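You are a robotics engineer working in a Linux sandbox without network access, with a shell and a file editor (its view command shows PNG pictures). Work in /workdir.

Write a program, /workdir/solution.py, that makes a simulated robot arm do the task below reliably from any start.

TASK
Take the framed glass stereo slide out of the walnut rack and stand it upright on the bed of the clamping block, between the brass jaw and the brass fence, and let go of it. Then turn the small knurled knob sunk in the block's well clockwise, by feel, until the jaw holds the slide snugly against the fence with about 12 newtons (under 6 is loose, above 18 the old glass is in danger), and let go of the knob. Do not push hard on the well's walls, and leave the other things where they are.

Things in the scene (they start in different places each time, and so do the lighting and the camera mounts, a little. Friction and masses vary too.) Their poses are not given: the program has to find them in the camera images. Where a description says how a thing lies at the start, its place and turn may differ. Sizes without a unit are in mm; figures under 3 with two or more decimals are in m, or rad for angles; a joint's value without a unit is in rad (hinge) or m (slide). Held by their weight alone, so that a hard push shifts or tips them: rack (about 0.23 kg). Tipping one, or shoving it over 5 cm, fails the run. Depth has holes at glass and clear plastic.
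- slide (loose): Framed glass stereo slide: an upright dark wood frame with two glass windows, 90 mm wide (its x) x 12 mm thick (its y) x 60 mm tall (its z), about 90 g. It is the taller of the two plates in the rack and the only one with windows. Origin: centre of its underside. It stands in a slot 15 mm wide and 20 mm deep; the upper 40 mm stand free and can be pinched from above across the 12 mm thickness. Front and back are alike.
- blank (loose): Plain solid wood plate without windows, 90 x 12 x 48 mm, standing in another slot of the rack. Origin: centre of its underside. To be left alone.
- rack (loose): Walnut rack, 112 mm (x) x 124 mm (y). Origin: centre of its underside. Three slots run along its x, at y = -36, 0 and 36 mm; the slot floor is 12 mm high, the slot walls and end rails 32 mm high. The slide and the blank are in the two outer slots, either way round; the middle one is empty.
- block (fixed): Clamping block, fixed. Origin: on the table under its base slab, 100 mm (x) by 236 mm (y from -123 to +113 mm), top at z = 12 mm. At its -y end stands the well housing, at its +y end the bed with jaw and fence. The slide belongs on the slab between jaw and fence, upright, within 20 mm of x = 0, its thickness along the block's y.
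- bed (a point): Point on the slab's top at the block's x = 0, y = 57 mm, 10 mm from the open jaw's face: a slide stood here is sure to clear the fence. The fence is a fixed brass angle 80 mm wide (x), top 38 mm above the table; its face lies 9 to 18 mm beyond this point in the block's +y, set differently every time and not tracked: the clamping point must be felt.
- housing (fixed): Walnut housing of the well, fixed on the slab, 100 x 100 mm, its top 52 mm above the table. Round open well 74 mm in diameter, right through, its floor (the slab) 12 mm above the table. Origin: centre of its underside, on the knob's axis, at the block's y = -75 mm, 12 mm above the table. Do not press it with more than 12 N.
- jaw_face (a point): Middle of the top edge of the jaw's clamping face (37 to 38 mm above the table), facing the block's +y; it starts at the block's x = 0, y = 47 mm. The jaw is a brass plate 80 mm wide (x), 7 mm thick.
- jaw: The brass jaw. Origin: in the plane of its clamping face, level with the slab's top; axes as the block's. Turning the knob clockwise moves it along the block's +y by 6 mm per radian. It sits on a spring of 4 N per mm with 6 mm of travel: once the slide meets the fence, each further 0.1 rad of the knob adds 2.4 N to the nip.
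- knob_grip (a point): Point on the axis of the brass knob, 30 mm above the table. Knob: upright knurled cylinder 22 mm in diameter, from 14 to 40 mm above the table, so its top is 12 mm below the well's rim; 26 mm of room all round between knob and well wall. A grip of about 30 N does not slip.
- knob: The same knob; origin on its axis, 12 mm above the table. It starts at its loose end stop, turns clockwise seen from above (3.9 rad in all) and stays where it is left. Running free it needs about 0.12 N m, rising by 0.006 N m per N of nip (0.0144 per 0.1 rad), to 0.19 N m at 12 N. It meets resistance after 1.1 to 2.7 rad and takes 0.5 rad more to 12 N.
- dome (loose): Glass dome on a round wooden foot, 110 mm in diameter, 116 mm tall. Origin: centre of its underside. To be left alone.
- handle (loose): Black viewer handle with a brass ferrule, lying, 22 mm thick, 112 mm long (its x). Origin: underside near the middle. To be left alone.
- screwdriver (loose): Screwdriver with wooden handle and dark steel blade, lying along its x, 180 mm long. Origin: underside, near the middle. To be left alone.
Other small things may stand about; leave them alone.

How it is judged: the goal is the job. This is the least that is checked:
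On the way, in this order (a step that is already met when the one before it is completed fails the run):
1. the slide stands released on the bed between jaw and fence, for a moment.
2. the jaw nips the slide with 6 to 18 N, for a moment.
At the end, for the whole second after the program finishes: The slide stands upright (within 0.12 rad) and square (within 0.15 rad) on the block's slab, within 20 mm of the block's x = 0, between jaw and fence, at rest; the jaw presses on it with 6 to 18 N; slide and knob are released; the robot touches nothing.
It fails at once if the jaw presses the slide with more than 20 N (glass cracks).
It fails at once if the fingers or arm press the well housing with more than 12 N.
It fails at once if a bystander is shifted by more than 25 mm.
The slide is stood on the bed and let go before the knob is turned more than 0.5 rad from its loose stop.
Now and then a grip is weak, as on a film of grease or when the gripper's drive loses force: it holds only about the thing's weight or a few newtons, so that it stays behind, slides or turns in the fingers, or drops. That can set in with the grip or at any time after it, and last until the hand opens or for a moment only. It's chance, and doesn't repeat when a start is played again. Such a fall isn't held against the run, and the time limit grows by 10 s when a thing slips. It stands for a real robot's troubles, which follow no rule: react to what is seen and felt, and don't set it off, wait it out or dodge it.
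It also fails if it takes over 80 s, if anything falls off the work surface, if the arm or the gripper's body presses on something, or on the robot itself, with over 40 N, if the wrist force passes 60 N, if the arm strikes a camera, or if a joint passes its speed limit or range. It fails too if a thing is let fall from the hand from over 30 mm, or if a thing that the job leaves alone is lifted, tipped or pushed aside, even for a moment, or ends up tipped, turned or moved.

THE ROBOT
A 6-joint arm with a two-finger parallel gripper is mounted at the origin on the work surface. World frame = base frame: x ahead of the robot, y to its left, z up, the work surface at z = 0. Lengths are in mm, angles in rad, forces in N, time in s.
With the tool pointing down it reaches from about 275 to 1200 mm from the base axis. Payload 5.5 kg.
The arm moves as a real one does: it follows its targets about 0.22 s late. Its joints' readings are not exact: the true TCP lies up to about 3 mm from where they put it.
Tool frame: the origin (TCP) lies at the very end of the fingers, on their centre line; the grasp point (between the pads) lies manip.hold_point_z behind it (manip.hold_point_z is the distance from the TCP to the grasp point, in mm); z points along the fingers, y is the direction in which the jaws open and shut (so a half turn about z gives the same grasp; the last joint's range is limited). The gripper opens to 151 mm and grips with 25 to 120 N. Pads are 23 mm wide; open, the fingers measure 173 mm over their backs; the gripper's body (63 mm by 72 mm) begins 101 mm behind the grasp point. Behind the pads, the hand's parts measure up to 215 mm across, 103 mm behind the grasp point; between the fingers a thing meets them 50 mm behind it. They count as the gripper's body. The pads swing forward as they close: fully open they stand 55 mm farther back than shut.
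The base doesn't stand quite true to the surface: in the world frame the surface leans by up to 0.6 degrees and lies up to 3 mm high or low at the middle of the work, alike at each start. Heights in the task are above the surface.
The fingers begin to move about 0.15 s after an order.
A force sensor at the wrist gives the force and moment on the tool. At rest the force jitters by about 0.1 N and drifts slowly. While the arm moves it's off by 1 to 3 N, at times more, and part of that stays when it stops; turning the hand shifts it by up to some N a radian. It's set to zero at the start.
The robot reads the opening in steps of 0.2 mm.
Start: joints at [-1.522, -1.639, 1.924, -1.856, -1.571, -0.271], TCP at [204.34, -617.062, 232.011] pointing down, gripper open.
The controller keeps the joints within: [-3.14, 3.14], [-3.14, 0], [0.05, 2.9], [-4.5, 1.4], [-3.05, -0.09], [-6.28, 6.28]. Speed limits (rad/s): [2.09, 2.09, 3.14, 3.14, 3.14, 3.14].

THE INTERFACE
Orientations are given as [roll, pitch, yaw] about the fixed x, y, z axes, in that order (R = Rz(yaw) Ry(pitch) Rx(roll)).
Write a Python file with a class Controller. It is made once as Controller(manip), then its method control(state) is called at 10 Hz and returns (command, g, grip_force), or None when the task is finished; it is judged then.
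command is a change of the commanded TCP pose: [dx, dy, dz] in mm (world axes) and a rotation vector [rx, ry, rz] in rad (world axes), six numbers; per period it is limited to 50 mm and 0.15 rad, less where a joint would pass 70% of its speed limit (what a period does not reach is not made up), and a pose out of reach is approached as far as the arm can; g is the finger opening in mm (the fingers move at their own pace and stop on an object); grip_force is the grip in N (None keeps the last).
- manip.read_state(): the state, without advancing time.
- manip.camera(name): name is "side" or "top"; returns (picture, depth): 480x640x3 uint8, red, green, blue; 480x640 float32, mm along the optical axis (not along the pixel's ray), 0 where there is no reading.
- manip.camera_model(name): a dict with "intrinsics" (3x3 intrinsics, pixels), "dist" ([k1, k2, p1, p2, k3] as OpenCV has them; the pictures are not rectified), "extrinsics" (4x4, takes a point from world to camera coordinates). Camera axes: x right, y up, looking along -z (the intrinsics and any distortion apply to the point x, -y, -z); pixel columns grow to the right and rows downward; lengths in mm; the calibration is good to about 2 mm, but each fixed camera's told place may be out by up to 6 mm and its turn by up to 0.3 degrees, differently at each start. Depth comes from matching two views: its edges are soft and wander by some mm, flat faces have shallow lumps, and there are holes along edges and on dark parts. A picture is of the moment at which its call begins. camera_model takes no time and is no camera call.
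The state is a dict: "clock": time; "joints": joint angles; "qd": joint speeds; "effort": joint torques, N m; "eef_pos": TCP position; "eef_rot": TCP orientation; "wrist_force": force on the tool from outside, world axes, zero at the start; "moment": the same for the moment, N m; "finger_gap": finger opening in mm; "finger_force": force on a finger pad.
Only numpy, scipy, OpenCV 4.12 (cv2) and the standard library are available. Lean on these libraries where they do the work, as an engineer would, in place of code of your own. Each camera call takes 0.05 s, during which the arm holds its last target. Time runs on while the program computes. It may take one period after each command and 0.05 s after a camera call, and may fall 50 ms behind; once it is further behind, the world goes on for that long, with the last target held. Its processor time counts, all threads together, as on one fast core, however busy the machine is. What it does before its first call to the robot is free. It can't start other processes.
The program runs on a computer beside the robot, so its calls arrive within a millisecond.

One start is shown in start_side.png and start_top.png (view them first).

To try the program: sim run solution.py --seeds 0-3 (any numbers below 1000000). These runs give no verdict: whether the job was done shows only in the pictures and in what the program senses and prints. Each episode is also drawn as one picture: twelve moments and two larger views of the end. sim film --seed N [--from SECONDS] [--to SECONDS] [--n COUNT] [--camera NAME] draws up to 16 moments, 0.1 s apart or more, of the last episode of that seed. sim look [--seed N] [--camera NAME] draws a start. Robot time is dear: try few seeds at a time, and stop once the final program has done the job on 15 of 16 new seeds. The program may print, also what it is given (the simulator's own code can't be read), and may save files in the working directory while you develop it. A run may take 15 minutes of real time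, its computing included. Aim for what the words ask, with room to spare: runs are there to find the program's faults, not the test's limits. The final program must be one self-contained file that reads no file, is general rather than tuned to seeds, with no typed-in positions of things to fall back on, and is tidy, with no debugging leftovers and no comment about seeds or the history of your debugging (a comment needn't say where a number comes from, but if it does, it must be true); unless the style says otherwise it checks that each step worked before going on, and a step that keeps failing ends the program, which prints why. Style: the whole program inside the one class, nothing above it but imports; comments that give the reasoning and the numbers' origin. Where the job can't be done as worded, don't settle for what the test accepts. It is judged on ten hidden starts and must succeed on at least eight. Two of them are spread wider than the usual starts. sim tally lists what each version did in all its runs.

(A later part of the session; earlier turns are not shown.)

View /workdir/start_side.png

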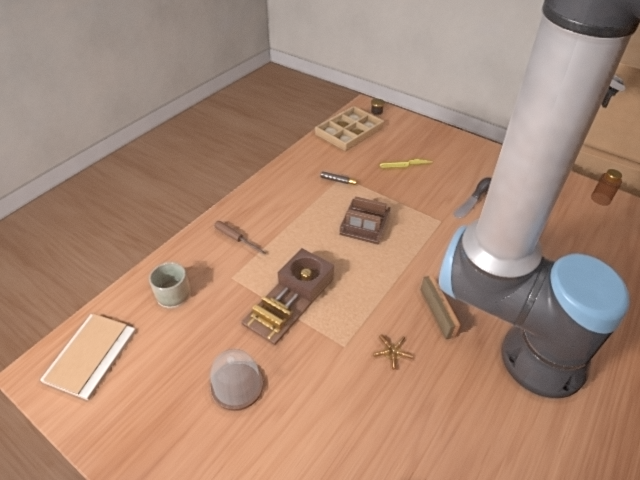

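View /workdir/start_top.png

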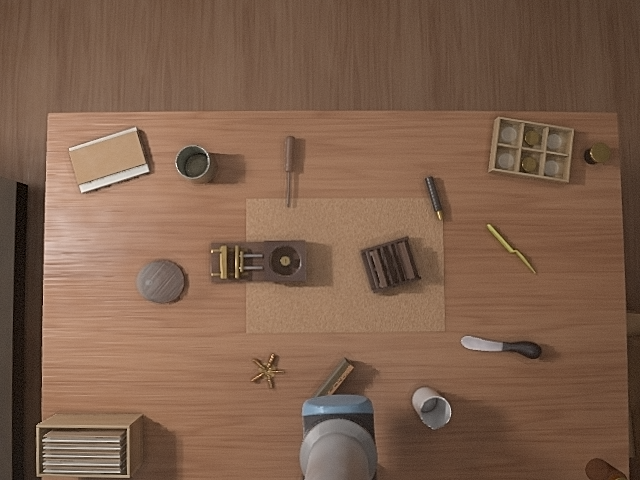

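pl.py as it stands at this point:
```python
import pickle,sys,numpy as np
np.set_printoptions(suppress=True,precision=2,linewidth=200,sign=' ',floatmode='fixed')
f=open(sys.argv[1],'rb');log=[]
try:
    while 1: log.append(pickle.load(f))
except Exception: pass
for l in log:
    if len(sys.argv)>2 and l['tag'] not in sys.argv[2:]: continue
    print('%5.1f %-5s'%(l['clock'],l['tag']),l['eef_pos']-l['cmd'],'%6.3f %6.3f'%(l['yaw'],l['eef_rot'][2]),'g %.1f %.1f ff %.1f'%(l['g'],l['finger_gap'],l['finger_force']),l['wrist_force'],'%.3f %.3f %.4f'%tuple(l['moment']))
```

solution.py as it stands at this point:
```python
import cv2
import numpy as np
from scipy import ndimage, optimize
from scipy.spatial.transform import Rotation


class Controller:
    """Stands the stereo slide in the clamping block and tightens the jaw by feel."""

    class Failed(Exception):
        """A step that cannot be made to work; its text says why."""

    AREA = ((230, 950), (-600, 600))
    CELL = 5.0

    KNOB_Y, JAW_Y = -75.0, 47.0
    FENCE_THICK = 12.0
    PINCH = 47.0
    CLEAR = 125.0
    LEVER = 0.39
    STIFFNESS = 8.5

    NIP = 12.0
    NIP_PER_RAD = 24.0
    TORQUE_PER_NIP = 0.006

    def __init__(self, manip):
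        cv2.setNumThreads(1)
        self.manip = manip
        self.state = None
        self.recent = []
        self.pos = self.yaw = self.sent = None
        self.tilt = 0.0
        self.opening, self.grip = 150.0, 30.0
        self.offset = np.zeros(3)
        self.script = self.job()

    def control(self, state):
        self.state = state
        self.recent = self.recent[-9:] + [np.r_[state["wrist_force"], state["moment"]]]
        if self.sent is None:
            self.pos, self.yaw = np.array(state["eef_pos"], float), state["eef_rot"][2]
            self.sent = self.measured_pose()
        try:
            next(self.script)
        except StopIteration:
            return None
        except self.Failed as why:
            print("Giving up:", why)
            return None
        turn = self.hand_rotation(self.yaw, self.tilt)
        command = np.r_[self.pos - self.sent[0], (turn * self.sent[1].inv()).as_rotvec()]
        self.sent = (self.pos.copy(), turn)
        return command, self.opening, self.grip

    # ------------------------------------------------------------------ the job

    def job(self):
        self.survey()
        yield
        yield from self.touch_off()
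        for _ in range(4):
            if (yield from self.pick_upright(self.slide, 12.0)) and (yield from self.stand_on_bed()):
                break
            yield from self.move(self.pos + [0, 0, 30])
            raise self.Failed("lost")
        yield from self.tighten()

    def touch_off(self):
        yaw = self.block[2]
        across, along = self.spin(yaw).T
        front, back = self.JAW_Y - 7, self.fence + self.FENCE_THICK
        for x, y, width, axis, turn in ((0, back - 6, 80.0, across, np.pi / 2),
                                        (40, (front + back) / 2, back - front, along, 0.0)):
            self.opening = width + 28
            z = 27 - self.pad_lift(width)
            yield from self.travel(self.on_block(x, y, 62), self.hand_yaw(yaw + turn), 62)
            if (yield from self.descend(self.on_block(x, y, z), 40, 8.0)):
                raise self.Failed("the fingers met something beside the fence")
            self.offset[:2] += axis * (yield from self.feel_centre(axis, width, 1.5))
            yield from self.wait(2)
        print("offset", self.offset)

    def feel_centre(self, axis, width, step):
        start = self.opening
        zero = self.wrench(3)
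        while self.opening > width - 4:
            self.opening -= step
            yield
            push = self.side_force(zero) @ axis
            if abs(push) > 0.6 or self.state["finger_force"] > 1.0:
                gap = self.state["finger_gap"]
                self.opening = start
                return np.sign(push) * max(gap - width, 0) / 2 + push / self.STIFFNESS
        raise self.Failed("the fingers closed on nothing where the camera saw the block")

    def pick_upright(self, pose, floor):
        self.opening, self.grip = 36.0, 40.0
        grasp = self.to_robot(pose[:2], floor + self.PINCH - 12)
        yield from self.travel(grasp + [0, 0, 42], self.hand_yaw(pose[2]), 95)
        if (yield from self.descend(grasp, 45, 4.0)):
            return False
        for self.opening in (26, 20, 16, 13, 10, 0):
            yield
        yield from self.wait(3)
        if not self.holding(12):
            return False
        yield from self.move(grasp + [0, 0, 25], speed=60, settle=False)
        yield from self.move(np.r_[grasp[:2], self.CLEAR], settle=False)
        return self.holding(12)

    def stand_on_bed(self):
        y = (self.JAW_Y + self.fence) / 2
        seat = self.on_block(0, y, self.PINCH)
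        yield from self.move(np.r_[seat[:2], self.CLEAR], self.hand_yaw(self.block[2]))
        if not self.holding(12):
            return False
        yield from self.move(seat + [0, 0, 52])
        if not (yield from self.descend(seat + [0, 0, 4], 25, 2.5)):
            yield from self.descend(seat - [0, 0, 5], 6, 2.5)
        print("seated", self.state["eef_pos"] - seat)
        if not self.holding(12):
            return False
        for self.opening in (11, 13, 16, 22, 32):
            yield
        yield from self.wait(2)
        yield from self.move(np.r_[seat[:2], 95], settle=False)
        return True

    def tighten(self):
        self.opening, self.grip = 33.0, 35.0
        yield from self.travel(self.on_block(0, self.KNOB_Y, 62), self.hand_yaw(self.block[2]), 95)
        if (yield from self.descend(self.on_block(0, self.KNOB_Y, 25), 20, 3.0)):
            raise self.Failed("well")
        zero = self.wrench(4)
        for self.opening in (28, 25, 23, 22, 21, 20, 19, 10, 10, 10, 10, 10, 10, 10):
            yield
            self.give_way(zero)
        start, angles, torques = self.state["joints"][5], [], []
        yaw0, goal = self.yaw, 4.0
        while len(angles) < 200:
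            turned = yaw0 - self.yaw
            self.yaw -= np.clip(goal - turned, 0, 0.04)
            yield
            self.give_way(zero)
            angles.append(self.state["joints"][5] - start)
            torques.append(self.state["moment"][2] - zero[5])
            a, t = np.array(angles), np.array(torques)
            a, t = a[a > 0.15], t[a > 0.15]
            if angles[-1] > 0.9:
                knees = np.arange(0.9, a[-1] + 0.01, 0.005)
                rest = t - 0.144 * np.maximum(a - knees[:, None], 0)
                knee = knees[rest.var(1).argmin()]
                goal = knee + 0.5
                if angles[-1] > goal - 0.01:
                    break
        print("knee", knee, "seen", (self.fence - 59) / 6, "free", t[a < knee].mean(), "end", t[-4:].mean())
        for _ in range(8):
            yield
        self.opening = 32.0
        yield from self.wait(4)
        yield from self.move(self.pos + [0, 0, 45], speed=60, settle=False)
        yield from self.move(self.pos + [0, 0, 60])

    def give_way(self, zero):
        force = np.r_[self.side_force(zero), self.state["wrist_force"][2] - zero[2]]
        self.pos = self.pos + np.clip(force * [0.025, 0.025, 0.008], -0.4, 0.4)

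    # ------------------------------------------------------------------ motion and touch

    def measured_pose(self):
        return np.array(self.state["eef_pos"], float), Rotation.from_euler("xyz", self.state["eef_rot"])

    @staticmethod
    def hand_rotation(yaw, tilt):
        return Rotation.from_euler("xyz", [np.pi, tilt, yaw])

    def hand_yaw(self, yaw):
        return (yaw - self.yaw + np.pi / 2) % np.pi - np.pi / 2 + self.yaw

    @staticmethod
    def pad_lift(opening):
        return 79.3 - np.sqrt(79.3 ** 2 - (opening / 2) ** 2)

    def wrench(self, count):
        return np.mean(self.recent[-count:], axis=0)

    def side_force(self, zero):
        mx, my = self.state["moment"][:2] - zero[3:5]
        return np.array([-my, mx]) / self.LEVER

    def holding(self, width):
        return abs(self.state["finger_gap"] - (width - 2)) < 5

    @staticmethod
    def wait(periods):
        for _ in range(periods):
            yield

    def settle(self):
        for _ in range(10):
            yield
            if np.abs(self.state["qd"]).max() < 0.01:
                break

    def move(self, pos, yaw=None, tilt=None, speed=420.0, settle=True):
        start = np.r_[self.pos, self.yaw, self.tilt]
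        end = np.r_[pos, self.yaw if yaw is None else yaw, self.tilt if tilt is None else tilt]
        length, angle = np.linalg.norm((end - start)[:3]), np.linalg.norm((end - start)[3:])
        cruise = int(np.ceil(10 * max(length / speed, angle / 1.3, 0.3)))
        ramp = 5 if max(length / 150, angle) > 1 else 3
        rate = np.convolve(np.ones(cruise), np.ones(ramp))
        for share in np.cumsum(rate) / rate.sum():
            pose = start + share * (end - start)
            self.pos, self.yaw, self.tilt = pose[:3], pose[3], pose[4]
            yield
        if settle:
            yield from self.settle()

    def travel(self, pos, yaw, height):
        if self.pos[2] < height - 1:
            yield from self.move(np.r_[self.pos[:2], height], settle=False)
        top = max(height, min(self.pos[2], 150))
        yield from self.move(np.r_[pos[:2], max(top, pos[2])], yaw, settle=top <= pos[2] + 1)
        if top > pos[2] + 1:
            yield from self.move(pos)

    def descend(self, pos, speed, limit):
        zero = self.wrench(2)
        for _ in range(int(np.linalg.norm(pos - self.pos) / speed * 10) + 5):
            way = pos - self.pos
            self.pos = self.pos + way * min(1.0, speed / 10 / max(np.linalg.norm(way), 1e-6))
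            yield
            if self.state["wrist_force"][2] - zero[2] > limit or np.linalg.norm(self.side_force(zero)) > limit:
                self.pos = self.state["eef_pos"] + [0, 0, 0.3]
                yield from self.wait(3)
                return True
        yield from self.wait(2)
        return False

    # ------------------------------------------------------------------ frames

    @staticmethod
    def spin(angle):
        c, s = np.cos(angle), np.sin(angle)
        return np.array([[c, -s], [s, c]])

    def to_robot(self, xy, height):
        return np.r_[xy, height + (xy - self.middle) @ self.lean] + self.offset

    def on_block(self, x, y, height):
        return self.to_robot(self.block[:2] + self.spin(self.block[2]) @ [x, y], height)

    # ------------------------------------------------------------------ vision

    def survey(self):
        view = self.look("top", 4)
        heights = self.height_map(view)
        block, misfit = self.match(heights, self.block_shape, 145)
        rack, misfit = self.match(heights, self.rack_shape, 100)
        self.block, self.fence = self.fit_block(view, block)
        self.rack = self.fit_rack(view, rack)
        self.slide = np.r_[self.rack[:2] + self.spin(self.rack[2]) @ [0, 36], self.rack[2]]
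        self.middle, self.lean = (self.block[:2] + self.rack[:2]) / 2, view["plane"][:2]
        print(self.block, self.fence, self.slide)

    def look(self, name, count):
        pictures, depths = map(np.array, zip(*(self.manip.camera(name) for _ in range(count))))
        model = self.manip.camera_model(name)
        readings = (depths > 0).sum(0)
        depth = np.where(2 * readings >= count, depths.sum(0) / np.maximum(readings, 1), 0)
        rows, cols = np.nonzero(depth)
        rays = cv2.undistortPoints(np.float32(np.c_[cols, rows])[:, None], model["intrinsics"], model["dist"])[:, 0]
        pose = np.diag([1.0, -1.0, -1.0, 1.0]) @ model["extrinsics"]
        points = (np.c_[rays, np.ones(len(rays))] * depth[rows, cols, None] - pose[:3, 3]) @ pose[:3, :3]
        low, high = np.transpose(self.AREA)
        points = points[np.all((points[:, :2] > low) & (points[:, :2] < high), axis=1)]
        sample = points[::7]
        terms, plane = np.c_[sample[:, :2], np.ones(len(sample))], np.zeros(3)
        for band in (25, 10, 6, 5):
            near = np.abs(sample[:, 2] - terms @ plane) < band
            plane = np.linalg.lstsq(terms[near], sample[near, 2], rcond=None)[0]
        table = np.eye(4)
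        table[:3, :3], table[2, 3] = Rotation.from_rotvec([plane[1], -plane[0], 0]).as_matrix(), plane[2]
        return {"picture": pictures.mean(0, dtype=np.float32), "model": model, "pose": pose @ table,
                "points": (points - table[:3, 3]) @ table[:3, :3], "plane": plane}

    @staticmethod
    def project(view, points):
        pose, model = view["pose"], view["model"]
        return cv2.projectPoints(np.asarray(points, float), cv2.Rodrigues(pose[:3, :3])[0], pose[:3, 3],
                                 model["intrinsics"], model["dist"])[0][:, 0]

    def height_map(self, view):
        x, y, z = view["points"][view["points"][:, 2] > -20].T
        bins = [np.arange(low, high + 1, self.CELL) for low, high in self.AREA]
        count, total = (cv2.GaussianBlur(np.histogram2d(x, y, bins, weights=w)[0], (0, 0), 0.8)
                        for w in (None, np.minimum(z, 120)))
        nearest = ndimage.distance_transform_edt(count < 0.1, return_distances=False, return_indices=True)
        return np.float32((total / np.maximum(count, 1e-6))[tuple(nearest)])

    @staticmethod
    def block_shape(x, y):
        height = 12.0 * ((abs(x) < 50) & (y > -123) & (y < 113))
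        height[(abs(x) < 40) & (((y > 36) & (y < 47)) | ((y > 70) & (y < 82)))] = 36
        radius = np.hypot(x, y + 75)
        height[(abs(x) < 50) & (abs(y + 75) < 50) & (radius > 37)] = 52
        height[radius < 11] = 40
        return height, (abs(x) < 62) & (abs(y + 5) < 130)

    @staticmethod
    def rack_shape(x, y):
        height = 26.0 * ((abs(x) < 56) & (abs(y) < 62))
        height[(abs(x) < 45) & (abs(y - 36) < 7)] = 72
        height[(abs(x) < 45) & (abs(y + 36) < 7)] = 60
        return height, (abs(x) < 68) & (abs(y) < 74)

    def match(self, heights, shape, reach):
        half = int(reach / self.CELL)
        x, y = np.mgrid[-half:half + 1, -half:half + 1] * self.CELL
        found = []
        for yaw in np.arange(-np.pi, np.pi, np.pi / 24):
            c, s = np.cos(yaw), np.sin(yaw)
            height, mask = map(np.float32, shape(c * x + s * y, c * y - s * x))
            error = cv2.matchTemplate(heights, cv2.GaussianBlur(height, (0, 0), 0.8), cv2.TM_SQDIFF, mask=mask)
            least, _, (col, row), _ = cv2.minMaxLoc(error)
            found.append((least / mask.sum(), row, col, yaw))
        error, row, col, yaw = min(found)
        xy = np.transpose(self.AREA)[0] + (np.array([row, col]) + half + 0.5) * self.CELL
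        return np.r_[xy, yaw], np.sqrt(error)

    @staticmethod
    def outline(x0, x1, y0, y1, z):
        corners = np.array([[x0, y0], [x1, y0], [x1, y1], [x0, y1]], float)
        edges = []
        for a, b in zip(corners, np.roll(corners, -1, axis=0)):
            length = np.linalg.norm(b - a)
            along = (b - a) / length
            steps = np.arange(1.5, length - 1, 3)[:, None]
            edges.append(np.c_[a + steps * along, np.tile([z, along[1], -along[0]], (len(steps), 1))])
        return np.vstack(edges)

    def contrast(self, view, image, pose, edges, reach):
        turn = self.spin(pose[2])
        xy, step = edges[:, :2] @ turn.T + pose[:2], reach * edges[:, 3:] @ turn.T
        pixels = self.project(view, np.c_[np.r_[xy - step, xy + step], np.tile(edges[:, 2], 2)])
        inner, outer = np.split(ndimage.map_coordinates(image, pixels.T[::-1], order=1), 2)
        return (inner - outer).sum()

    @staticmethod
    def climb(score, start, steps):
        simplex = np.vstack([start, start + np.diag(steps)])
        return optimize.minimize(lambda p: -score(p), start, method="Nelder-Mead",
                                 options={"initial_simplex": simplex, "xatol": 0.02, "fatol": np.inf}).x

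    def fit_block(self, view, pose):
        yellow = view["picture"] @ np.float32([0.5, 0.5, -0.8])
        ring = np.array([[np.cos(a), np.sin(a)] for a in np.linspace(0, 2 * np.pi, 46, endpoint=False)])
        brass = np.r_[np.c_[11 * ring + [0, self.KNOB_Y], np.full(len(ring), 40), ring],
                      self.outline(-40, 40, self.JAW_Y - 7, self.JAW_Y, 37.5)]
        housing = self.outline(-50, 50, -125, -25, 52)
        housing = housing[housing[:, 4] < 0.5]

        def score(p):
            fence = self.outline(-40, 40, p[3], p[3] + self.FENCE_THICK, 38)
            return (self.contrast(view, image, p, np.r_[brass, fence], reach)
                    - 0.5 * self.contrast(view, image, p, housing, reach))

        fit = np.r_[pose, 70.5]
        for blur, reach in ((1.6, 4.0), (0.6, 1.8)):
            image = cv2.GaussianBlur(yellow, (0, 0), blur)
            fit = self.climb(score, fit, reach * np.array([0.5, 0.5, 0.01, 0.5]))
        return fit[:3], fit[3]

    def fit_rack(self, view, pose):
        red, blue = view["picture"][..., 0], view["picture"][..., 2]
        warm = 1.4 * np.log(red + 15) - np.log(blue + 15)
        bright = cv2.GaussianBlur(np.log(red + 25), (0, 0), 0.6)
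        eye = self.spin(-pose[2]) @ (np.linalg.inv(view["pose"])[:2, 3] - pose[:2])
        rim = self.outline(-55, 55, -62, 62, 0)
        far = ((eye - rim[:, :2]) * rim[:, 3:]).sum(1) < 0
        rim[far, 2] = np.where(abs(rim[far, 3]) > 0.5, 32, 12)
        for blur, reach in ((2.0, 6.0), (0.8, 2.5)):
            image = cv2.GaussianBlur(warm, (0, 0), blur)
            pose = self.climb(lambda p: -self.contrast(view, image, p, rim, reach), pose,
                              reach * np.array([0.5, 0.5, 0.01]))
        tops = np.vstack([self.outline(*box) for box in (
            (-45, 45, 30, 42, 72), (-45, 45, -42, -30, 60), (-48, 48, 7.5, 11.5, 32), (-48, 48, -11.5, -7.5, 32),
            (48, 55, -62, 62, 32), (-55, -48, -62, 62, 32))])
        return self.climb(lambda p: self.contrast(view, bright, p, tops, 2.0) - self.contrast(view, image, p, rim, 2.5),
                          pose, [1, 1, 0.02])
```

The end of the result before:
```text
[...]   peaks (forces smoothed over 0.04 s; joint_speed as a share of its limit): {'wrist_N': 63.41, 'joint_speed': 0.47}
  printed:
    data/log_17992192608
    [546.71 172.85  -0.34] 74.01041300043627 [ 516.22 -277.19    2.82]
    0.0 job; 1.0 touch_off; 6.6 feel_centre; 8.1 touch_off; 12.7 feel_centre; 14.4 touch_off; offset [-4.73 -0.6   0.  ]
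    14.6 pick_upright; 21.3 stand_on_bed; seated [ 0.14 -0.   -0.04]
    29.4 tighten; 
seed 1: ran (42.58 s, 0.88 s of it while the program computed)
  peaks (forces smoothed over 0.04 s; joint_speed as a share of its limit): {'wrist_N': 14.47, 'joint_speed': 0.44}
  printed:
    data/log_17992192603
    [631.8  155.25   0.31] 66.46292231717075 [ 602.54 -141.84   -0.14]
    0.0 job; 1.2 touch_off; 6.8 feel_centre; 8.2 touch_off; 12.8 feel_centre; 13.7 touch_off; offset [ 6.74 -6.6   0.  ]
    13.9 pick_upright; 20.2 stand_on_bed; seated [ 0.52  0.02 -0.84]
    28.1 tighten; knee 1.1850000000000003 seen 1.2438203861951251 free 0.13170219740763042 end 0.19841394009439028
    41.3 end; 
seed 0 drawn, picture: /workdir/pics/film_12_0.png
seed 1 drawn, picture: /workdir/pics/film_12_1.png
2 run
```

```bash
cd /workdir; python3 pl.py data/log_17992192608.pkl tighten | tail -n +38 | cut -c1-150; python3 pl.py data/log_17992192608.pkl stand_on_bed | tail -32
```

View /workdir/pics/film_12_1.png

```text
 33.1 tighten [-0.04  0.00  0.77] -3.485  2.799 g 33.0 33.0 ff 0.0 [ 0.27 -1.00  0.16] -0.031 0.014 0.0204
 33.2 tighten [-0.03 -0.00  0.33] -3.485  2.799 g 33.0 33.0 ff 0.0 [ 0.48 -0.94  0.13] -0.026 0.018 0.0065
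 33.3 tighten [-0.00 -0.01  0.15] -3.485  2.799 g 33.0 33.0 ff 0.0 [ 0.49 -1.06  0.18] -0.032 -0.004 0.0089
 33.4 tighten [-0.01  0.00  0.05] -3.485  2.799 g 33.0 33.0 ff 0.0 [ 0.37 -1.10  0.18] -0.042 -0.011 0.0006
 33.5 tighten [ 0.00 -0.01  0.03] -3.485  2.799 g 28.0 33.0 ff 0.0 [ 0.31 -1.06  0.27] -0.027 0.017 0.0095
 33.6 tighten [ 0.01 -0.00  0.01] -3.485  2.799 g 25.0 33.0 ff 0.0 [ 0.37 -0.92  0.18] -0.035 0.022 0.0009
 33.7 tighten [ 0.00 -0.01  0.01] -3.485  2.799 g 23.0 28.4 ff 0.0 [ 0.43 -1.06  0.18] -0.034 -0.005 0.0106
 33.8 tighten [-0.00 -0.01  0.01] -3.485  2.799 g 22.0 25.2 ff 0.0 [ 0.38 -0.98  0.11] -0.037 -0.000 -0.0040
 33.9 tighten [ 0.02 -0.01  0.01] -3.485  2.799 g 21.0 23.0 ff 0.0 [ 0.27 -0.96  0.18] -0.041 0.006 0.0105
 34.0 tighten [ 0.03 -0.06  0.01] -3.485  2.799 g 20.0 22.1 ff 1.1 [-1.18 -3.10  1.74] -0.828 0.559 -0.0037
 34.1 tighten [ 0.12 -0.12  0.03] -3.485  2.799 g 19.0 21.3 ff 7.9 [-2.79 -3.09  4.63] -0.868 1.221 -0.0054
 34.2 tighten [ 0.24 -0.07  0.05] -3.485  2.799 g 10.0 20.5 ff 16.6 [-4.11 -2.83  7.39] -0.775 1.736 -0.0082
 34.3 tighten [ 0.39 -0.05  0.07] -3.485  2.799 g 10.0 19.8 ff 25.4 [-4.77 -2.41  9.60] -0.623 2.065 -0.0011
 34.4 tighten [ 0.52 -0.06  0.10] -3.485  2.799 g 10.0 19.0 ff 34.9 [-5.04 -2.15 11.14] -0.452 2.171 -0.0412
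 34.5 tighten [ 0.54 -0.05  0.08] -3.485  2.799 g 10.0 19.0 ff 34.6 [-2.75 -1.89  7.46] -0.379 1.284 -0.0139
 34.6 tighten [ 0.52 -0.03  0.10] -3.485  2.799 g 10.0 19.0 ff 34.7 [-0.74 -1.76  4.64] -0.294 0.436 -0.0209
 34.7 tighten [ 0.45 -0.03  0.13] -3.485  2.799 g 10.0 18.8 ff 34.9 [ 1.35 -1.50  1.97] -0.226 -0.329 -0.0129
 34.8 tighten [ 0.34 -0.02  0.15] -3.485  2.799 g 10.0 18.8 ff 35.0 [ 2.65 -1.34 -0.11] -0.163 -0.843 0.0044
 34.9 tighten [ 0.25 -0.03  0.17] -3.525  2.799 g 10.0 18.8 ff 35.1 [ 3.24 -1.28 -1.06] -0.141 -1.092 -0.0058
 35.0 tighten [ 0.19 -0.04  0.20] -3.565  2.797 g 10.0 18.8 ff 35.1 [ 3.23 -1.33 -1.26] -0.086 -1.100 0.0296
 35.1 tighten [ 0.14 -0.02  0.20] -3.605  2.782 g 10.0 18.8 ff 35.2 [ 2.73 -1.09 -0.85] -0.004 -0.905 0.1412
 35.2 tighten [ 0.12 -0.02  0.18] -3.645  2.755 g 10.0 18.8 ff 35.3 [ 2.00 -0.75  0.20] 0.111 -0.662 0.1458
 35.3 tighten [ 0.13 -0.01  0.17] -3.685  2.721 g 10.0 18.8 ff 35.4 [ 1.29 -0.73  1.11] 0.238 -0.439 0.1213
 35.4 tighten [ 0.15  0.00  0.16] -3.725  2.683 g 10.0 18.8 ff 35.4 [ 1.25  0.01  1.92] 0.384 -0.256 0.1458
 35.5 tighten [ 0.16  0.02  0.14] -3.765  2.644 g 10.0 18.8 ff 35.5 [ 0.23 -0.13  1.95] 0.513 -0.177 0.1369
 35.6 tighten [ 0.16  0.02  0.12] -3.805  2.605 g 10.0 18.8 ff 35.5 [ 0.98  0.13  1.91] 0.619 -0.160 0.1433
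 35.7 tighten [ 0.17  0.02  0.12] -3.845  2.565 g 10.0 18.8 ff 35.4 [ 0.79  0.91  1.71] 0.742 -0.200 0.1339
 35.8 tighten [ 0.16  0.00  0.12] -3.885  2.525 g 10.0 18.8 ff 35.4 [ 1.24  0.86  0.82] 0.770 -0.321 0.1206
 35.9 tighten [ 0.15 -0.00  0.12] -3.925  2.485 g 10.0 18.8 ff 35.3 [ 1.29  1.21  0.70] 0.771 -0.438 0.1460
 36.0 tighten [ 0.13 -0.00  0.12] -3.965  2.445 g 10.0 18.8 ff 35.3 [ 1.59  0.81  0.58] 0.723 -0.528 0.1381
 36.1 tighten [ 0.13 -0.01  0.12] -4.005  2.405 g 10.0 18.8 ff 35.3 [ 1.96  1.19  0.35] 0.701 -0.589 0.1501
 36.2 tighten [ 0.11 -0.01  0.12] -4.045  2.365 g 10.0 18.8 ff 35.2 [ 1.66  0.74 -0.11] 0.665 -0.608 0.1366
 36.3 tighten [ 0.10 -0.02  0.12] -4.085  2.325 g 10.0 18.8 ff 35.2 [ 1.26  0.47 -0.25] 0.631 -0.600 0.1467
 36.4 tighten [ 0.11 -0.03  0.14] -4.125  2.285 g 10.0 18.8 ff 35.2 [ 1.40  0.03 -0.20] 0.584 -0.576 0.1325
 36.5 tighten [ 0.10 -0.02  0.14] -4.165  2.245 g 10.0 18.8 ff 35.2 [ 1.63  0.36 -0.11] 0.548 -0.568 0.1306
 36.6 tighten [ 0.11 -0.02  0.13] -4.205  2.205 g 10.0 18.8 ff 35.2 [ 1.54  0.53  0.19] 0.518 -0.525 0.1369
 36.7 tighten [ 0.12 -0.02  0.13] -4.245  2.165 g 10.0 18.8 ff 35.3 [ 1.50  0.14 -0.10] 0.485 -0.493 0.1429
 36.8 tighten [ 0.10 -0.02  0.13] -4.285  2.125 g 10.0 18.8 ff 35.3 [ 1.34  0.26  0.23] 0.445 -0.507 0.1363
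 36.9 tighten [ 0.11 -0.02  0.13] -4.325  2.085 g 10.0 18.8 ff 35.3 [ 1.21 -0.07  0.17] 0.438 -0.520 0.1399
 37.0 tighten [ 0.11 -0.03  0.13] -4.365  2.045 g 10.0 18.8 ff 35.2 [ 1.57  0.21 -0.04] 0.412 -0.530 0.1554
 37.1 tighten [ 0.12 -0.02  0.14] -4.405  2.005 g 10.0 18.8 ff 35.2 [ 1.68 -0.27 -0.06] 0.421 -0.561 0.1440
 37.2 tighten [ 0.13 -0.02  0.15] -4.445  1.965 g 10.0 18.8 ff 35.2 [ 1.50 -0.17 -0.23] 0.392 -0.574 0.1298
 37.3 tighten [ 0.12 -0.02  0.14] -4.485  1.925 g 10.0 18.8 ff 35.2 [ 1.87 -0.23  0.13] 0.374 -0.599 0.1493
 37.4 tighten [ 0.12 -0.03  0.14] -4.525  1.885 g 10.0 18.8 ff 35.2 [ 1.89  0.09  0.33] 0.344 -0.632 0.1521
 37.5 tighten [ 0.12 -0.03  0.15] -4.565  1.845 g 10.0 18.8 ff 35.2 [ 1.55 -0.26 -0.68] 0.325 -0.635 0.1476
 37.6 tighten [ 0.13 -0.02  0.16] -4.605  1.805 g 10.0 18.8 ff 35.2 [ 1.79 -0.46 -0.67] 0.312 -0.647 0.1431
 37.7 tighten [ 0.12 -0.03  0.15] -4.645  1.765 g 10.0 18.8 ff 35.2 [ 1.73 -0.57 -0.08] 0.279 -0.635 0.1396
 37.8 tighten [ 0.13 -0.03  0.16] -4.685  1.725 g 10.0 18.8 ff 35.2 [ 1.57 -0.77 -0.27] 0.251 -0.636 0.1422
 37.9 tighten [ 0.13 -0.03  0.16] -4.725  1.685 g 10.0 18.8 ff 35.2 [ 1.32 -0.58  0.05] 0.225 -0.638 0.1343
 38.0 tighten [ 0.14 -0.02  0.16] -4.765  1.645 g 10.0 18.8 ff 35.2 [ 1.87 -0.46 -0.22] 0.204 -0.634 0.1421
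 38.1 tighten [ 0.14 -0.03  0.17] -4.805  1.605 g 10.0 18.8 ff 35.2 [ 1.67 -0.26 -0.08] 0.185 -0.646 0.1443
 38.2 tighten [ 0.14 -0.03  0.17] -4.845  1.565 g 10.0 18.8 ff 35.2 [ 1.52 -0.58  0.22] 0.154 -0.675 0.1389
 38.3 tighten [ 0.14 -0.04  0.16] -4.885  1.525 g 10.0 18.8 ff 35.2 [ 1.75 -0.44 -0.54] 0.140 -0.679 0.1277
 38.4 tighten [ 0.15 -0.03  0.17] -4.925  1.485 g 10.0 18.8 ff 35.2 [ 1.71 -1.12  0.05] 0.107 -0.678 0.1501
 38.5 tighten [ 0.16 -0.03  0.18] -4.965  1.445 g 10.0 18.8 ff 35.2 [ 1.67 -0.98 -0.17] 0.090 -0.692 0.1424
 38.6 tighten [ 0.16 -0.04  0.18] -5.005  1.405 g 10.0 18.8 ff 35.2 [ 1.69 -0.66 -0.05] 0.065 -0.694 0.1502
 38.7 tighten [ 0.15 -0.04  0.18] -5.045  1.365 g 10.0 18.8 ff 35.2 [ 1.75 -0.77 -0.80] 0.059 -0.705 0.1351
 38.8 tighten [ 0.15 -0.04  0.18] -5.085  1.325 g 10.0 18.8 ff 35.2 [ 2.08 -1.13 -0.35] 0.006 -0.712 0.1466
 38.9 tighten [ 0.16 -0.04  0.19] -5.125  1.285 g 10.0 18.8 ff 35.2 [ 1.56 -1.02 -0.14] -0.012 -0.713 0.1587
 39.0 tighten [ 0.18 -0.04  0.20] -5.165  1.245 g 10.0 18.8 ff 35.2 [ 1.93 -0.87 -0.10] -0.043 -0.689 0.1424
 39.1 tighten [ 0.17 -0.05  0.19] -5.205  1.205 g 10.0 18.8 ff 35.2 [ 1.57 -0.96 -0.10] -0.078 -0.678 0.1430
 39.2 tighten [ 0.17 -0.04  0.19] -5.245  1.165 g 10.0 18.8 ff 35.2 [ 1.29 -1.03 -0.35] -0.102 -0.684 0.1445
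 39.3 tighten [ 0.19 -0.05  0.21] -5.285  1.125 g 10.0 18.8 ff 35.2 [ 1.59 -1.38 -0.56] -0.134 -0.687 0.1502
 39.4 tighten [ 0.19 -0.05  0.20] -5.325  1.085 g 10.0 18.8 ff 35.2 [ 1.45 -1.44 -0.01] -0.170 -0.698 0.1492
 39.5 tighten [ 0.19 -0.06  0.20] -5.365  1.045 g 10.0 18.8 ff 35.2 [ 1.06 -1.41 -0.04] -0.208 -0.675 0.1504
 39.6 tighten [ 0.18 -0.05  0.20] -5.405  1.005 g 10.0 18.8 ff 35.2 [ 1.43 -1.56 -0.14] -0.226 -0.670 0.1346
 39.7 tighten [ 0.20 -0.06  0.21] -5.445  0.965 g 10.0 18.8 ff 35.2 [ 1.45 -1.80  0.11] -0.270 -0.668 0.1457
 39.8 tighten [ 0.20 -0.06  0.20] -5.485  0.925 g 10.0 18.8 ff 35.2 [ 1.40 -2.15 -0.04] -0.313 -0.683 0.1440
 39.9 tighten [ 0.21 -0.07  0.21] -5.525  0.885 g 10.0 18.8 ff 35.2 [ 1.68 -2.20  0.01] -0.356 -0.683 0.1434
 40.0 tighten [ 0.20 -0.07  0.20] -5.565  0.845 g 10.0 18.8 ff 35.2 [ 1.31 -2.17 -0.17] -0.409 -0.668 0.1362
 40.1 tighten [ 0.21 -0.07  0.21] -5.605  0.805 g 10.0 18.8 ff 35.2 [ 1.19 -2.21 -0.31] -0.467 -0.672 0.1568
 40.2 tighten [ 0.21 -0.08  0.22] -5.645  0.765 g 10.0 18.8 ff 35.2 [ 1.60 -2.18  0.06] -0.521 -0.685 0.1546
 40.3 tighten [ 0.22 -0.08  0.22] -5.685  0.725 g 10.0 18.8 ff 35.2 [ 1.05 -2.29  0.22] -0.603 -0.653 0.1379
 40.4 tighten [ 0.22 -0.09  0.22] -5.725  0.685 g 10.0 18.8 ff 35.2 [ 1.29 -2.64  0.02] -0.654 -0.660 0.1334
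 40.5 tighten [ 0.20 -0.08  0.21] -5.765  0.645 g 10.0 18.8 ff 35.2 [ 1.72 -2.56 -0.04] -0.660 -0.643 0.1424
 40.6 tighten [ 0.22 -0.06  0.22] -5.805  0.605 g 10.0 18.8 ff 35.3 [ 1.35 -2.79  0.11] -0.650 -0.623 0.1278
 40.7 tighten [ 0.21 -0.06  0.21] -5.845  0.565 g 10.0 18.8 ff 35.3 [ 1.30 -3.10  0.26] -0.655 -0.592 0.1293
 40.8 tighten [ 0.22 -0.07  0.21] -5.885  0.525 g 10.0 18.8 ff 35.3 [ 1.06 -2.73  0.26] -0.670 -0.554 0.1333
 40.9 tighten [ 0.22 -0.06  0.20] -5.925  0.485 g 10.0 18.8 ff 35.3 [ 0.81 -2.61  0.46] -0.652 -0.528 0.1393
 41.0 tighten [ 0.22 -0.06  0.21] -5.965  0.445 g 10.0 18.8 ff 35.3 [ 1.05 -3.05  0.32] -0.673 -0.515 0.1273
 41.1 tighten [ 0.21 -0.07  0.19] -6.005  0.405 g 10.0 18.8 ff 35.3 [ 0.76 -2.92  0.58] -0.696 -0.484 0.1424
 41.2 tighten [ 0.22 -0.06  0.20] -6.045  0.365 g 10.0 18.8 ff 35.3 [ 0.81 -2.80  0.47] -0.715 -0.495 0.1377
 41.3 tighten [ 0.22 -0.07  0.20] -6.085  0.325 g 10.0 18.8 ff 35.3 [ 0.97 -3.02  0.57] -0.737 -0.464 0.1287
 41.4 tighten [ 0.22 -0.06  0.19] -6.125  0.285 g 10.0 18.8 ff 35.3 [ 0.66 -2.80  0.30] -0.754 -0.456 0.1483
 41.5 tighten [ 0.22 -0.07  0.20] -6.165  0.245 g 10.0 18.8 ff 35.3 [ 0.81 -3.01  0.25] -0.764 -0.436 0.1396
 41.6 tighten [ 0.22 -0.07  0.19] -6.205  0.205 g 10.0 18.8 ff 35.3 [ 0.66 -3.24  0.92] -0.785 -0.402 0.1363
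 41.7 tighten [ 0.22 -0.08  0.19] -6.245  0.165 g 10.0 18.8 ff 35.3 [ 0.47 -3.08  0.67] -0.804 -0.371 0.1369
 41.8 tighten [ 0.22 -0.07  0.18] -6.285  0.125 g 10.0 18.8 ff 35.3 [ 0.12 -2.71  0.91] -0.824 -0.338 0.1557
 41.9 tighten [ 0.22 -0.08  0.17] -6.325  0.085 g 10.0 18.8 ff 35.3 [ 0.03 -3.03  1.23] -0.853 -0.318 0.1554
 42.0 tighten [ 0.22 -0.06  0.18] -6.365  0.045 g 10.0 18.8 ff 35.3 [ 0.15 -3.36  0.65] -0.880 -0.286 0.1579
 42.1 tighten [ 0.20 -0.06  0.16] -6.405  0.005 g 10.0 18.8 ff 35.3 [ 0.58 -2.69  1.06] -0.887 -0.258 0.1563
 42.2 tighten [ 0.20 -0.07  0.15] -6.445 -0.035 g 10.0 18.8 ff 35.3 [ 0.18 -3.31  0.94] -0.904 -0.234 0.1662
 42.3 tighten [ 0.18 -0.19  0.16] -6.485 -0.075 g 10.0 18.8 ff 35.4 [ 0.60 -0.35  1.33] 0.159 -0.382 0.1602
 42.4 tighten [-0.08 -1.55  0.18] -6.525 -0.112 g 10.0 18.8 ff 35.6 [  3.98  18.10   0.73] 7.384 -1.733 0.1720
 42.5 tighten [-0.63 -4.20  0.29] -6.565 -0.144 g 10.0 18.8 ff 37.6 [  5.78  56.60   9.57] 22.676 -2.597 0.2035
 26.2 stand_on_bed [-0.08 -0.02  7.79] -3.485  2.799 g 0.0 9.6 ff 39.9 [ 0.29 -1.16 -1.30] -0.029 0.024 0.0150
 26.3 stand_on_bed [-0.07 -0.02  5.80] -3.485  2.799 g 0.0 9.6 ff 39.9 [ 0.17 -1.05 -1.22] -0.028 0.024 0.0003
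 26.4 stand_on_bed [-0.11 -0.02  3.35] -3.485  2.799 g 0.0 9.6 ff 39.9 [ 0.27 -1.53 -1.13] -0.043 0.031 0.0072
 26.5 stand_on_bed [-0.15 -0.02  1.56] -3.485  2.799 g 0.0 9.6 ff 39.9 [ 0.43 -1.20 -1.13] -0.041 0.017 0.0256
 26.6 stand_on_bed [-0.15 -0.02  0.64] -3.485  2.799 g 0.0 9.6 ff 39.9 [ 0.25 -1.21 -1.13] -0.037 0.023 0.0257
 26.7 stand_on_bed [-0.13 -0.02  0.22] -3.485  2.799 g 0.0 9.6 ff 39.9 [ 0.21 -1.03 -1.08] -0.027 0.014 0.0254
 26.8 stand_on_bed [-0.12 -0.02  0.04] -3.485  2.799 g 0.0 9.6 ff 39.9 [ 0.25 -1.24 -1.21] -0.038 0.031 0.0108
 26.9 stand_on_bed [-0.11 -0.02 -0.04] -3.485  2.799 g 0.0 9.6 ff 39.9 [ 0.12 -1.20 -1.14] -0.038 0.013 0.0058
 27.0 stand_on_bed [-0.10 -0.02  0.53] -3.485  2.799 g 0.0 9.6 ff 39.9 [ 0.16 -1.13 -1.06] -0.022 0.026 0.0140
 27.1 stand_on_bed [-0.10 -0.01  1.10] -3.485  2.799 g 0.0 9.6 ff 39.9 [ 0.27 -1.21 -1.09] -0.040 0.042 0.0242
 27.2 stand_on_bed [-0.09 -0.02  1.48] -3.485  2.799 g 0.0 9.6 ff 39.9 [ 0.20 -1.22 -1.03] -0.035 0.015 0.0155
 27.3 stand_on_bed [-0.09 -0.01  1.67] -3.485  2.799 g 0.0 9.6 ff 39.9 [ 0.37 -1.07 -1.02] -0.036 0.020 0.0124
 27.4 stand_on_bed [-0.09 -0.01  1.75] -3.485  2.799 g 0.0 9.6 ff 39.9 [ 0.34 -1.11 -1.24] -0.037 0.013 0.0081
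 27.5 stand_on_bed [-0.09 -0.02  1.78] -3.485  2.799 g 0.0 9.6 ff 39.9 [ 0.26 -0.93 -0.85] -0.036 0.025 0.0080
 27.6 stand_on_bed [-0.10 -0.01  1.80] -3.485  2.799 g 0.0 9.6 ff 39.9 [ 0.30 -1.01 -0.92] -0.019 0.017 -0.0013
 27.7 stand_on_bed [-0.10 -0.02  1.81] -3.485  2.799 g 0.0 9.6 ff 39.9 [ 0.08 -0.99 -1.08] -0.022 0.029 0.0021
 27.8 stand_on_bed [-0.10 -0.02  1.80] -3.485  2.799 g 0.0 9.6 ff 39.9 [ 0.22 -0.96 -0.96] -0.033 0.023 0.0058
 27.9 stand_on_bed [ 0.00  0.00 -0.30] -3.485  2.799 g 0.0 9.6 ff 40.4 [-0.02 -1.71  2.77] -0.209 0.158 -0.0020
 28.0 stand_on_bed [ 0.35  0.06 -0.37] -3.485  2.799 g 0.0 9.6 ff 41.6 [-3.38 -1.33 10.58] -0.114 1.461 -0.0089
 28.1 stand_on_bed [ 0.34  0.05 -0.29] -3.485  2.799 g 0.0 9.6 ff 40.3 [ 0.48 -1.19  2.34] -0.013 -0.021 0.0072
 28.2 stand_on_bed [ 0.17  0.02 -0.20] -3.485  2.799 g 11.0 9.6 ff 40.1 [ 0.63 -0.86  0.14] 0.007 -0.069 0.0034
 28.3 stand_on_bed [ 0.01 -0.00 -0.14] -3.485  2.799 g 13.0 9.6 ff 40.0 [ 0.16 -0.97 -0.85] -0.014 -0.001 0.0259
 28.4 stand_on_bed [-0.09 -0.01 -0.14] -3.485  2.799 g 16.0 11.1 ff 16.2 [ 0.12 -1.04 -1.03] -0.037 0.038 -0.0030
 28.5 stand_on_bed [-0.05 -0.01 -0.08] -3.485  2.799 g 22.0 12.9 ff 0.0 [ 0.24 -1.06 -0.03] -0.046 0.018 0.0111
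 28.6 stand_on_bed [ 0.00 -0.01 -0.01] -3.485  2.799 g 32.0 15.9 ff 0.0 [ 0.30 -1.14  0.07] -0.043 -0.001 0.0137
 28.7 stand_on_bed [-0.01 -0.00 -0.01] -3.485  2.799 g 32.0 21.3 ff 0.0 [ 0.35 -1.07 -0.07] -0.033 0.024 0.0096
 28.8 stand_on_bed [ 0.01  0.00  0.02] -3.485  2.799 g 32.0 28.4 ff 0.0 [ 0.25 -1.11  0.09] -0.046 0.003 0.0080
 28.9 stand_on_bed [ 0.01 -0.02 -5.11] -3.485  2.799 g 32.0 32.1 ff 0.0 [ 0.35 -0.97  0.07] -0.033 0.006 0.0047
 29.0 stand_on_bed [ -0.06  -0.02 -15.22] -3.485  2.799 g 32.0 32.1 ff 0.0 [ 0.48 -0.93 -0.23] -0.042 0.019 -0.0011
 29.1 stand_on_bed [ -0.17  -0.04 -28.65] -3.485  2.799 g 32.0 32.1 ff 0.0 [ 0.48 -1.18 -0.49] -0.044 0.017 0.0088
 29.2 stand_on_bed [ -0.20  -0.04 -33.39] -3.485  2.799 g 32.0 32.1 ff 0.0 [ 0.93 -1.56 -0.89] -0.022 0.029 0.0151
 29.3 stand_on_bed [ -0.06  -0.04 -28.92] -3.485  2.799 g 32.0 32.1 ff 0.0 [ 0.19 -1.40 -0.03] -0.040 0.008 0.0189
```

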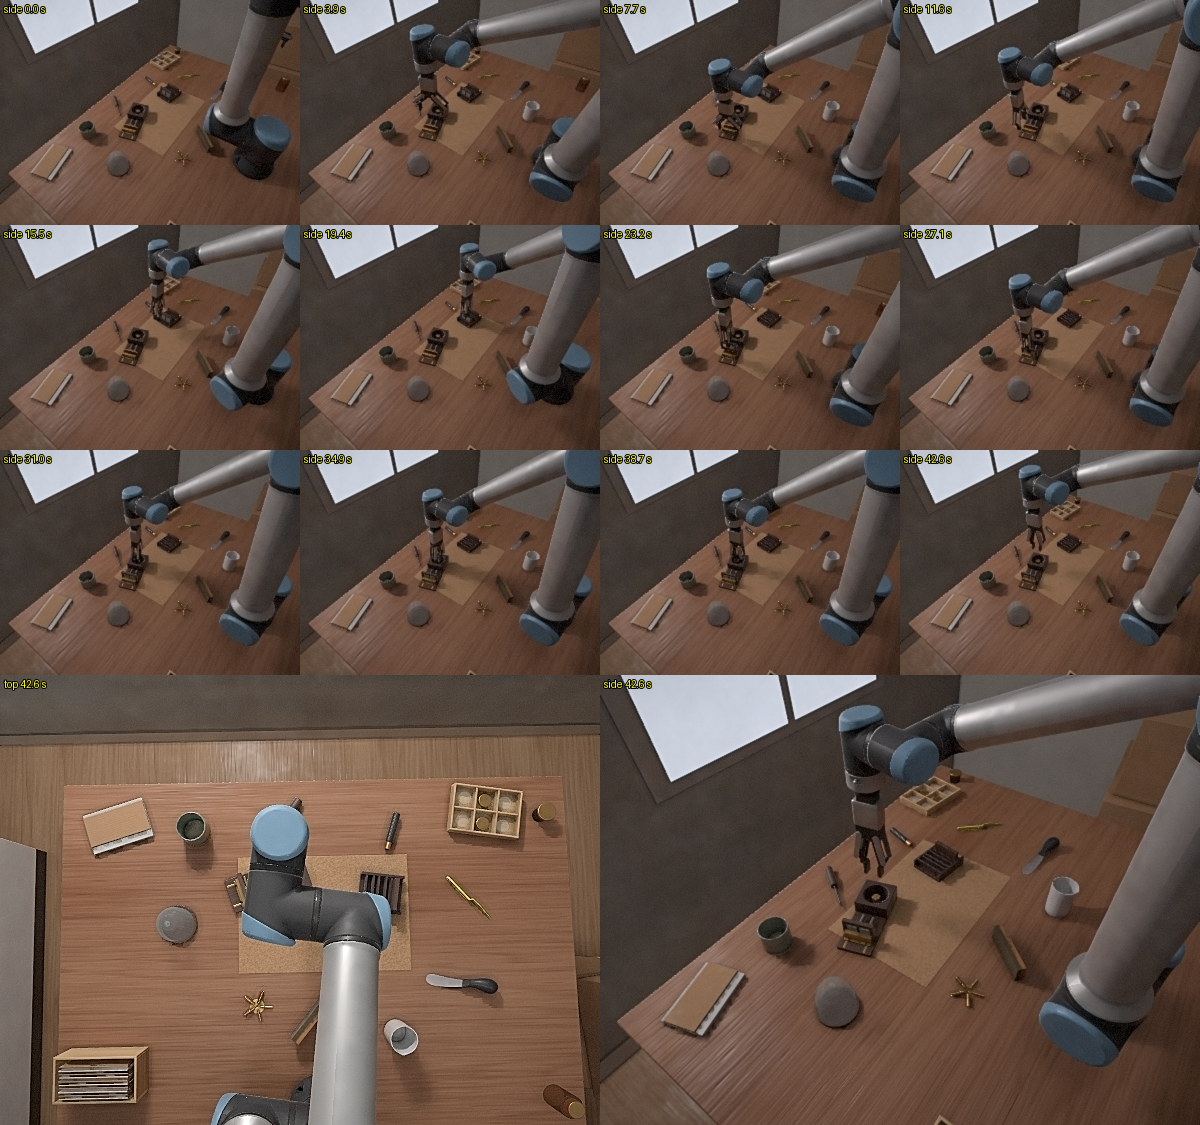

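```bash
cd /workdir; python3 - <<'E'
t=open('solution.py').read()
def sub(a,b,new):
    global t
    i=t.index(a);j=t.index(b,i);t=t[:i]+new+t[j:]
sub("    def tighten(self):","    def give_way",'''    def tighten(self):
        self.opening, self.grip = 33.0, 35.0
        yield from self.travel(self.on_block(0, self.KNOB_Y, 62), self.hand_yaw(self.block[2], 4.2), 95)
        if (yield from self.descend(self.on_block(0, self.KNOB_Y, 25), 25, 3.0)):
            raise self.Failed("the fingers met something on the way into the well")
        felt, afresh = [], False
        for _ in range(6):
            yaw = self.yaw
            zero = yield from self.grip_knob()
            if afresh:
                yield from self.ease_off(zero)
                felt = []
            outcome = yield from self.turn_knob(zero, felt, 0.25 if afresh else 0.9)
            self.opening = 33.0
            yield from self.wait(4)
            if outcome == "snug":
                break
            print("The knob is not snug yet (%s); taking a new grip." % outcome)
            afresh = outcome == "unclear"
            if self.state["joints"][5] > 2.0:
                yield from self.move(self.pos, min(yaw, self.yaw + self.state["joints"][5] - 2.0))
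        yield from self.move(self.pos + [0, 0, 40], speed=60, settle=False)
        yield from self.move(self.pos + [0, 0, 60])
        if outcome != "snug":
            raise self.Failed("the knob could not be brought to a snug nip")

    def grip_knob(self):
        yield from self.wait(4)
        zero = self.wrench(6)
        for self.opening in (27, 24, 22, 21, 20, 19) + (10,) * 6:
            yield
            self.give_way(zero)
        if self.state["finger_gap"] < 15:
            raise self.Failed("the fingers found no knob in the well")
        return zero

    def ease_off(self, zero):
        for _ in range(24):
            self.yaw += 0.04
            yield
            self.give_way(zero)
            if self.state["moment"][2] - zero[5] < -0.26:
                self.yaw -= 0.1
                break
        yield from self.wait(4)

    def turn_knob(self, zero, felt, earliest):
        slope = self.NIP_PER_RAD * self.TORQUE_PER_NIP
        seen = (self.fence - self.JAW_Y - 12) / 6
        before = felt[-1][0] if felt else 0.0
        joint, yaw = self.state["joints"][5], self.yaw
        free, knee = self.fit_knee(felt, earliest)
        resting = 0
        while resting < 6:
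            step = np.clip(knee + self.NIP / self.NIP_PER_RAD - before - (yaw - self.yaw), 0, 0.04)
            resting += step < 0.005
            self.yaw -= step
            yield
            self.give_way(zero)
            turned, torque = self.state["joints"][5] - joint, self.state["moment"][2] - zero[5]
            angle = before + turned
            if np.linalg.norm(self.side_force(zero)) > 20 or angle > seen + 1.0:
                return "unclear"
            if turned > 0.08:
                if torque < free + slope * max(angle - knee, 0) - 0.045:
                    return "slipped"
                felt.append((angle, torque))
                free, knee = self.fit_knee(felt, earliest)
        nip = (np.mean([torque for _, torque in felt[-8:]]) - free) / self.TORQUE_PER_NIP
        print("Resistance after %.2f rad (seen %.2f), free %.3f N m, nip by torque %.1f N." % (knee, seen, free, nip))
        return "snug" if abs(nip - self.NIP) < 3.5 else "unclear"

    def fit_knee(self, felt, earliest):
        if len(felt) < 4:
            return 0.12, earliest
        angles, torques = np.transpose(felt)
        knees = np.arange(earliest, max(angles[-1], earliest) + 0.01, 0.005)
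        rest = torques - self.NIP_PER_RAD * self.TORQUE_PER_NIP * np.maximum(angles - knees[:, None], 0)
        best = rest.var(axis=1).argmin()
        return rest[best].mean(), knees[best]

''')
sub("    def hand_yaw","    @staticmethod",'''    def hand_yaw(self, yaw, room=1.5):
        choices = self.yaw + (yaw - self.yaw) % np.pi + np.pi * np.arange(-2, 2)
        joint = self.state["joints"][5] - (choices - self.yaw)
        return min(choices[(joint > -4.5) & (joint < 6.0 - room)], key=lambda y: abs(y - self.yaw))

''')
sub("        yaw = self.block[2]\n        across","            if (yield",'''        across, along = self.spin(self.block[2]).T
        yaw = (self.block[2] + np.pi / 2) % np.pi - np.pi / 2
        front, back = self.JAW_Y - 7, self.fence + self.FENCE_THICK
        for x, y, tips, width, axis, turn in ((0, back - 6, 24, 80.0, across, -np.pi / 2),
                                              (40, (front + back) / 2, 27, back - front, along, 0.0)):
            self.opening = width + 32
            z = tips - self.pad_lift(width)
            yield from self.travel(self.on_block(x, y, 50), yaw + turn, 50)
''')
t=t.replace("axis, width, 1.5))","axis, width, 1.8))")
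sub("        yield from self.move(seat + [0, 0, 52])",'        print("seated"','''        yield from self.move(seat + [0, 0, 34])
        yield from self.descend(seat - [0, 0, 5], 10, 2.0)
''')
t=t.replace('self.state["eef_pos"] + [0, 0, 0.3]\n                yield from self.wait(3)','self.state["eef_pos"] + [0, 0, 1.0]\n                yield from self.wait(1)\n                self.pos = self.pos - [0, 0, 0.8]\n                yield from self.wait(3)')
open('solution.py','w').write(t)
E
cat >> wrap.txt <<'E'
    def snap(self,tag):
        d={c:[self.manip.camera(c) for _ in range(2)] for c in('top','side')}
        for c in('top','side'): d[c+'_model']=self.manip.camera_model(c)
        d.update(state=self.state,block=self.block,fence=self.fence,rack=self.rack,offset=self.offset.copy(),middle=self.middle,lean=self.lean)
        pickle.dump(d,open(self.name+'_'+tag+'.snap','wb'))
    def survey(self):
        _C.survey(self);self.snap('0')
    def grip_knob(self):
        self.snap('knob');return (yield from _C.grip_knob(self))
    def stand_on_bed(self):
        yield from self.settle();self.snap('lift')
        return (yield from _C.stand_on_bed(self))
E
cat solution.py wrap.txt > dev.py; sim run dev.py --seeds 2-5; sim run dev.py --seeds 0-0
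```

```text
seed 2: ran (46.18 s, 0.78 s of it while the program computed)
  peaks (forces smoothed over 0.04 s; joint_speed as a share of its limit): {'wrist_N': 25.86, 'joint_speed': 0.46}
  printed:
    data/log_17992195558
    [560.45 143.86  -0.29] 71.09833937119556 [ 551.83 -100.77    0.23]
    0.0 job; 1.3 touch_off; 6.6 feel_centre; 8.1 touch_off; 12.4 feel_centre; 14.2 touch_off; offset [-3.79  2.15  0.  ]
    14.4 pick_upright; 20.6 stand_on_bed; seated [ 0.69  0.03 -0.03]
    29.5 tighten; 33.2 grip_knob; 35.0 turn_knob; Resistance after 2.21 rad (seen 2.02), free 0.137 N m, nip by torque 10.6 N.
    42.5 tighten; 44.9 end; 
seed 3: ran (43.78 s, 0.78 s of it while the program computed)
  peaks (forces smoothed over 0.04 s; joint_speed as a share of its limit): {'wrist_N': 17.42, 'joint_speed': 0.51}
  printed:
    data/log_17992195558
    [501.81 132.43   0.05] 66.94608161592923 [ 589.1  -211.41   -2.51]
    0.0 job; 1.3 touch_off; 6.5 feel_centre; 8.4 touch_off; 12.7 feel_centre; 14.1 touch_off; offset [-0.77  4.82  0.  ]
    14.3 pick_upright; 20.6 stand_on_bed; seated [ 0.07 -0.    2.32]
    29.3 tighten; 33.0 grip_knob; 34.8 turn_knob; Resistance after 1.35 rad (seen 1.32), free 0.132 N m, nip by torque 11.0 N.
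    40.2 tighten; 42.5 end; 
seed 4: ran (45.48 s, 0.88 s of it while the program computed)
  peaks (forces smoothed over 0.04 s; joint_speed as a share of its limit): {'wrist_N': 12.41, 'joint_speed': 0.42}
  printed:
    data/log_17992195558
    [559.71  26.19  -0.3 ] 70.75045850520951 [ 597.31 -241.68   -0.18]
    0.0 job; 1.4 touch_off; 6.5 feel_centre; 8.0 touch_off; 12.3 feel_centre; 14.0 touch_off; offset [ 2.89 -2.77  0.  ]
    14.2 pick_upright; 20.4 stand_on_bed; seated [-0.04 -0.02 -0.76]
    29.2 tighten; 32.9 grip_knob; 34.7 turn_knob; Resistance after 2.05 rad (seen 1.96), free 0.134 N m, nip by torque 10.5 N.
    41.8 tighten; 44.2 end; 
seed 5: ran (48.07 s, 0.77 s of it while the program computed)
  peaks (forces smoothed over 0.04 s; joint_speed as a share of its limit): {'wrist_N': 12.4, 'joint_speed': 0.42}
  printed:
    data/log_17992195558
    [653.94 132.73  -0.15] 74.55742336787742 [ 598.7  -291.34   -3.14]
    0.0 job; 1.3 touch_off; 6.7 feel_centre; 8.5 touch_off; 12.8 feel_centre; 14.5 touch_off; offset [1.26 1.73 0.  ]
    14.7 pick_upright; 21.3 stand_on_bed; seated [-0.04 -0.    0.23]
    30.3 tighten; 34.0 grip_knob; 35.8 turn_knob; Resistance after 2.69 rad (seen 2.59), free 0.124 N m, nip by torque 11.5 N.
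    44.4 tighten; 46.8 end; 
seed 2 drawn, picture: /workdir/pics/film_16_2.png
seed 3 drawn, picture: /workdir/pics/film_16_3.png
seed 4 drawn, picture: /workdir/pics/film_16_4.png
seed 5 drawn, picture: /workdir/pics/film_16_5.png
4 run
seed 0: ran (47.02 s, 0.72 s of it while the program computed)
  peaks (forces smoothed over 0.04 s; joint_speed as a share of its limit): {'wrist_N': 23.9, 'joint_speed': 0.47}
  printed:
    data/log_17992196849
    [546.71 172.85  -0.34] 74.01041300043627 [ 516.22 -277.19    2.82]
    0.0 job; 1.2 touch_off; 6.6 feel_centre; 8.1 touch_off; 12.4 feel_centre; 14.1 touch_off; offset [-4.74 -0.54  0.  ]
    14.3 pick_upright; 21.0 stand_on_bed; seated [0.31 0.01 8.53]
    29.4 tighten; 33.1 grip_knob; 34.9 turn_knob; Resistance after 2.62 rad (seen 2.50), free 0.125 N m, nip by torque 10.9 N.
    43.3 tighten; 45.7 end; 
seed 0 drawn, picture: /workdir/pics/film_17_0.png
1 run
```

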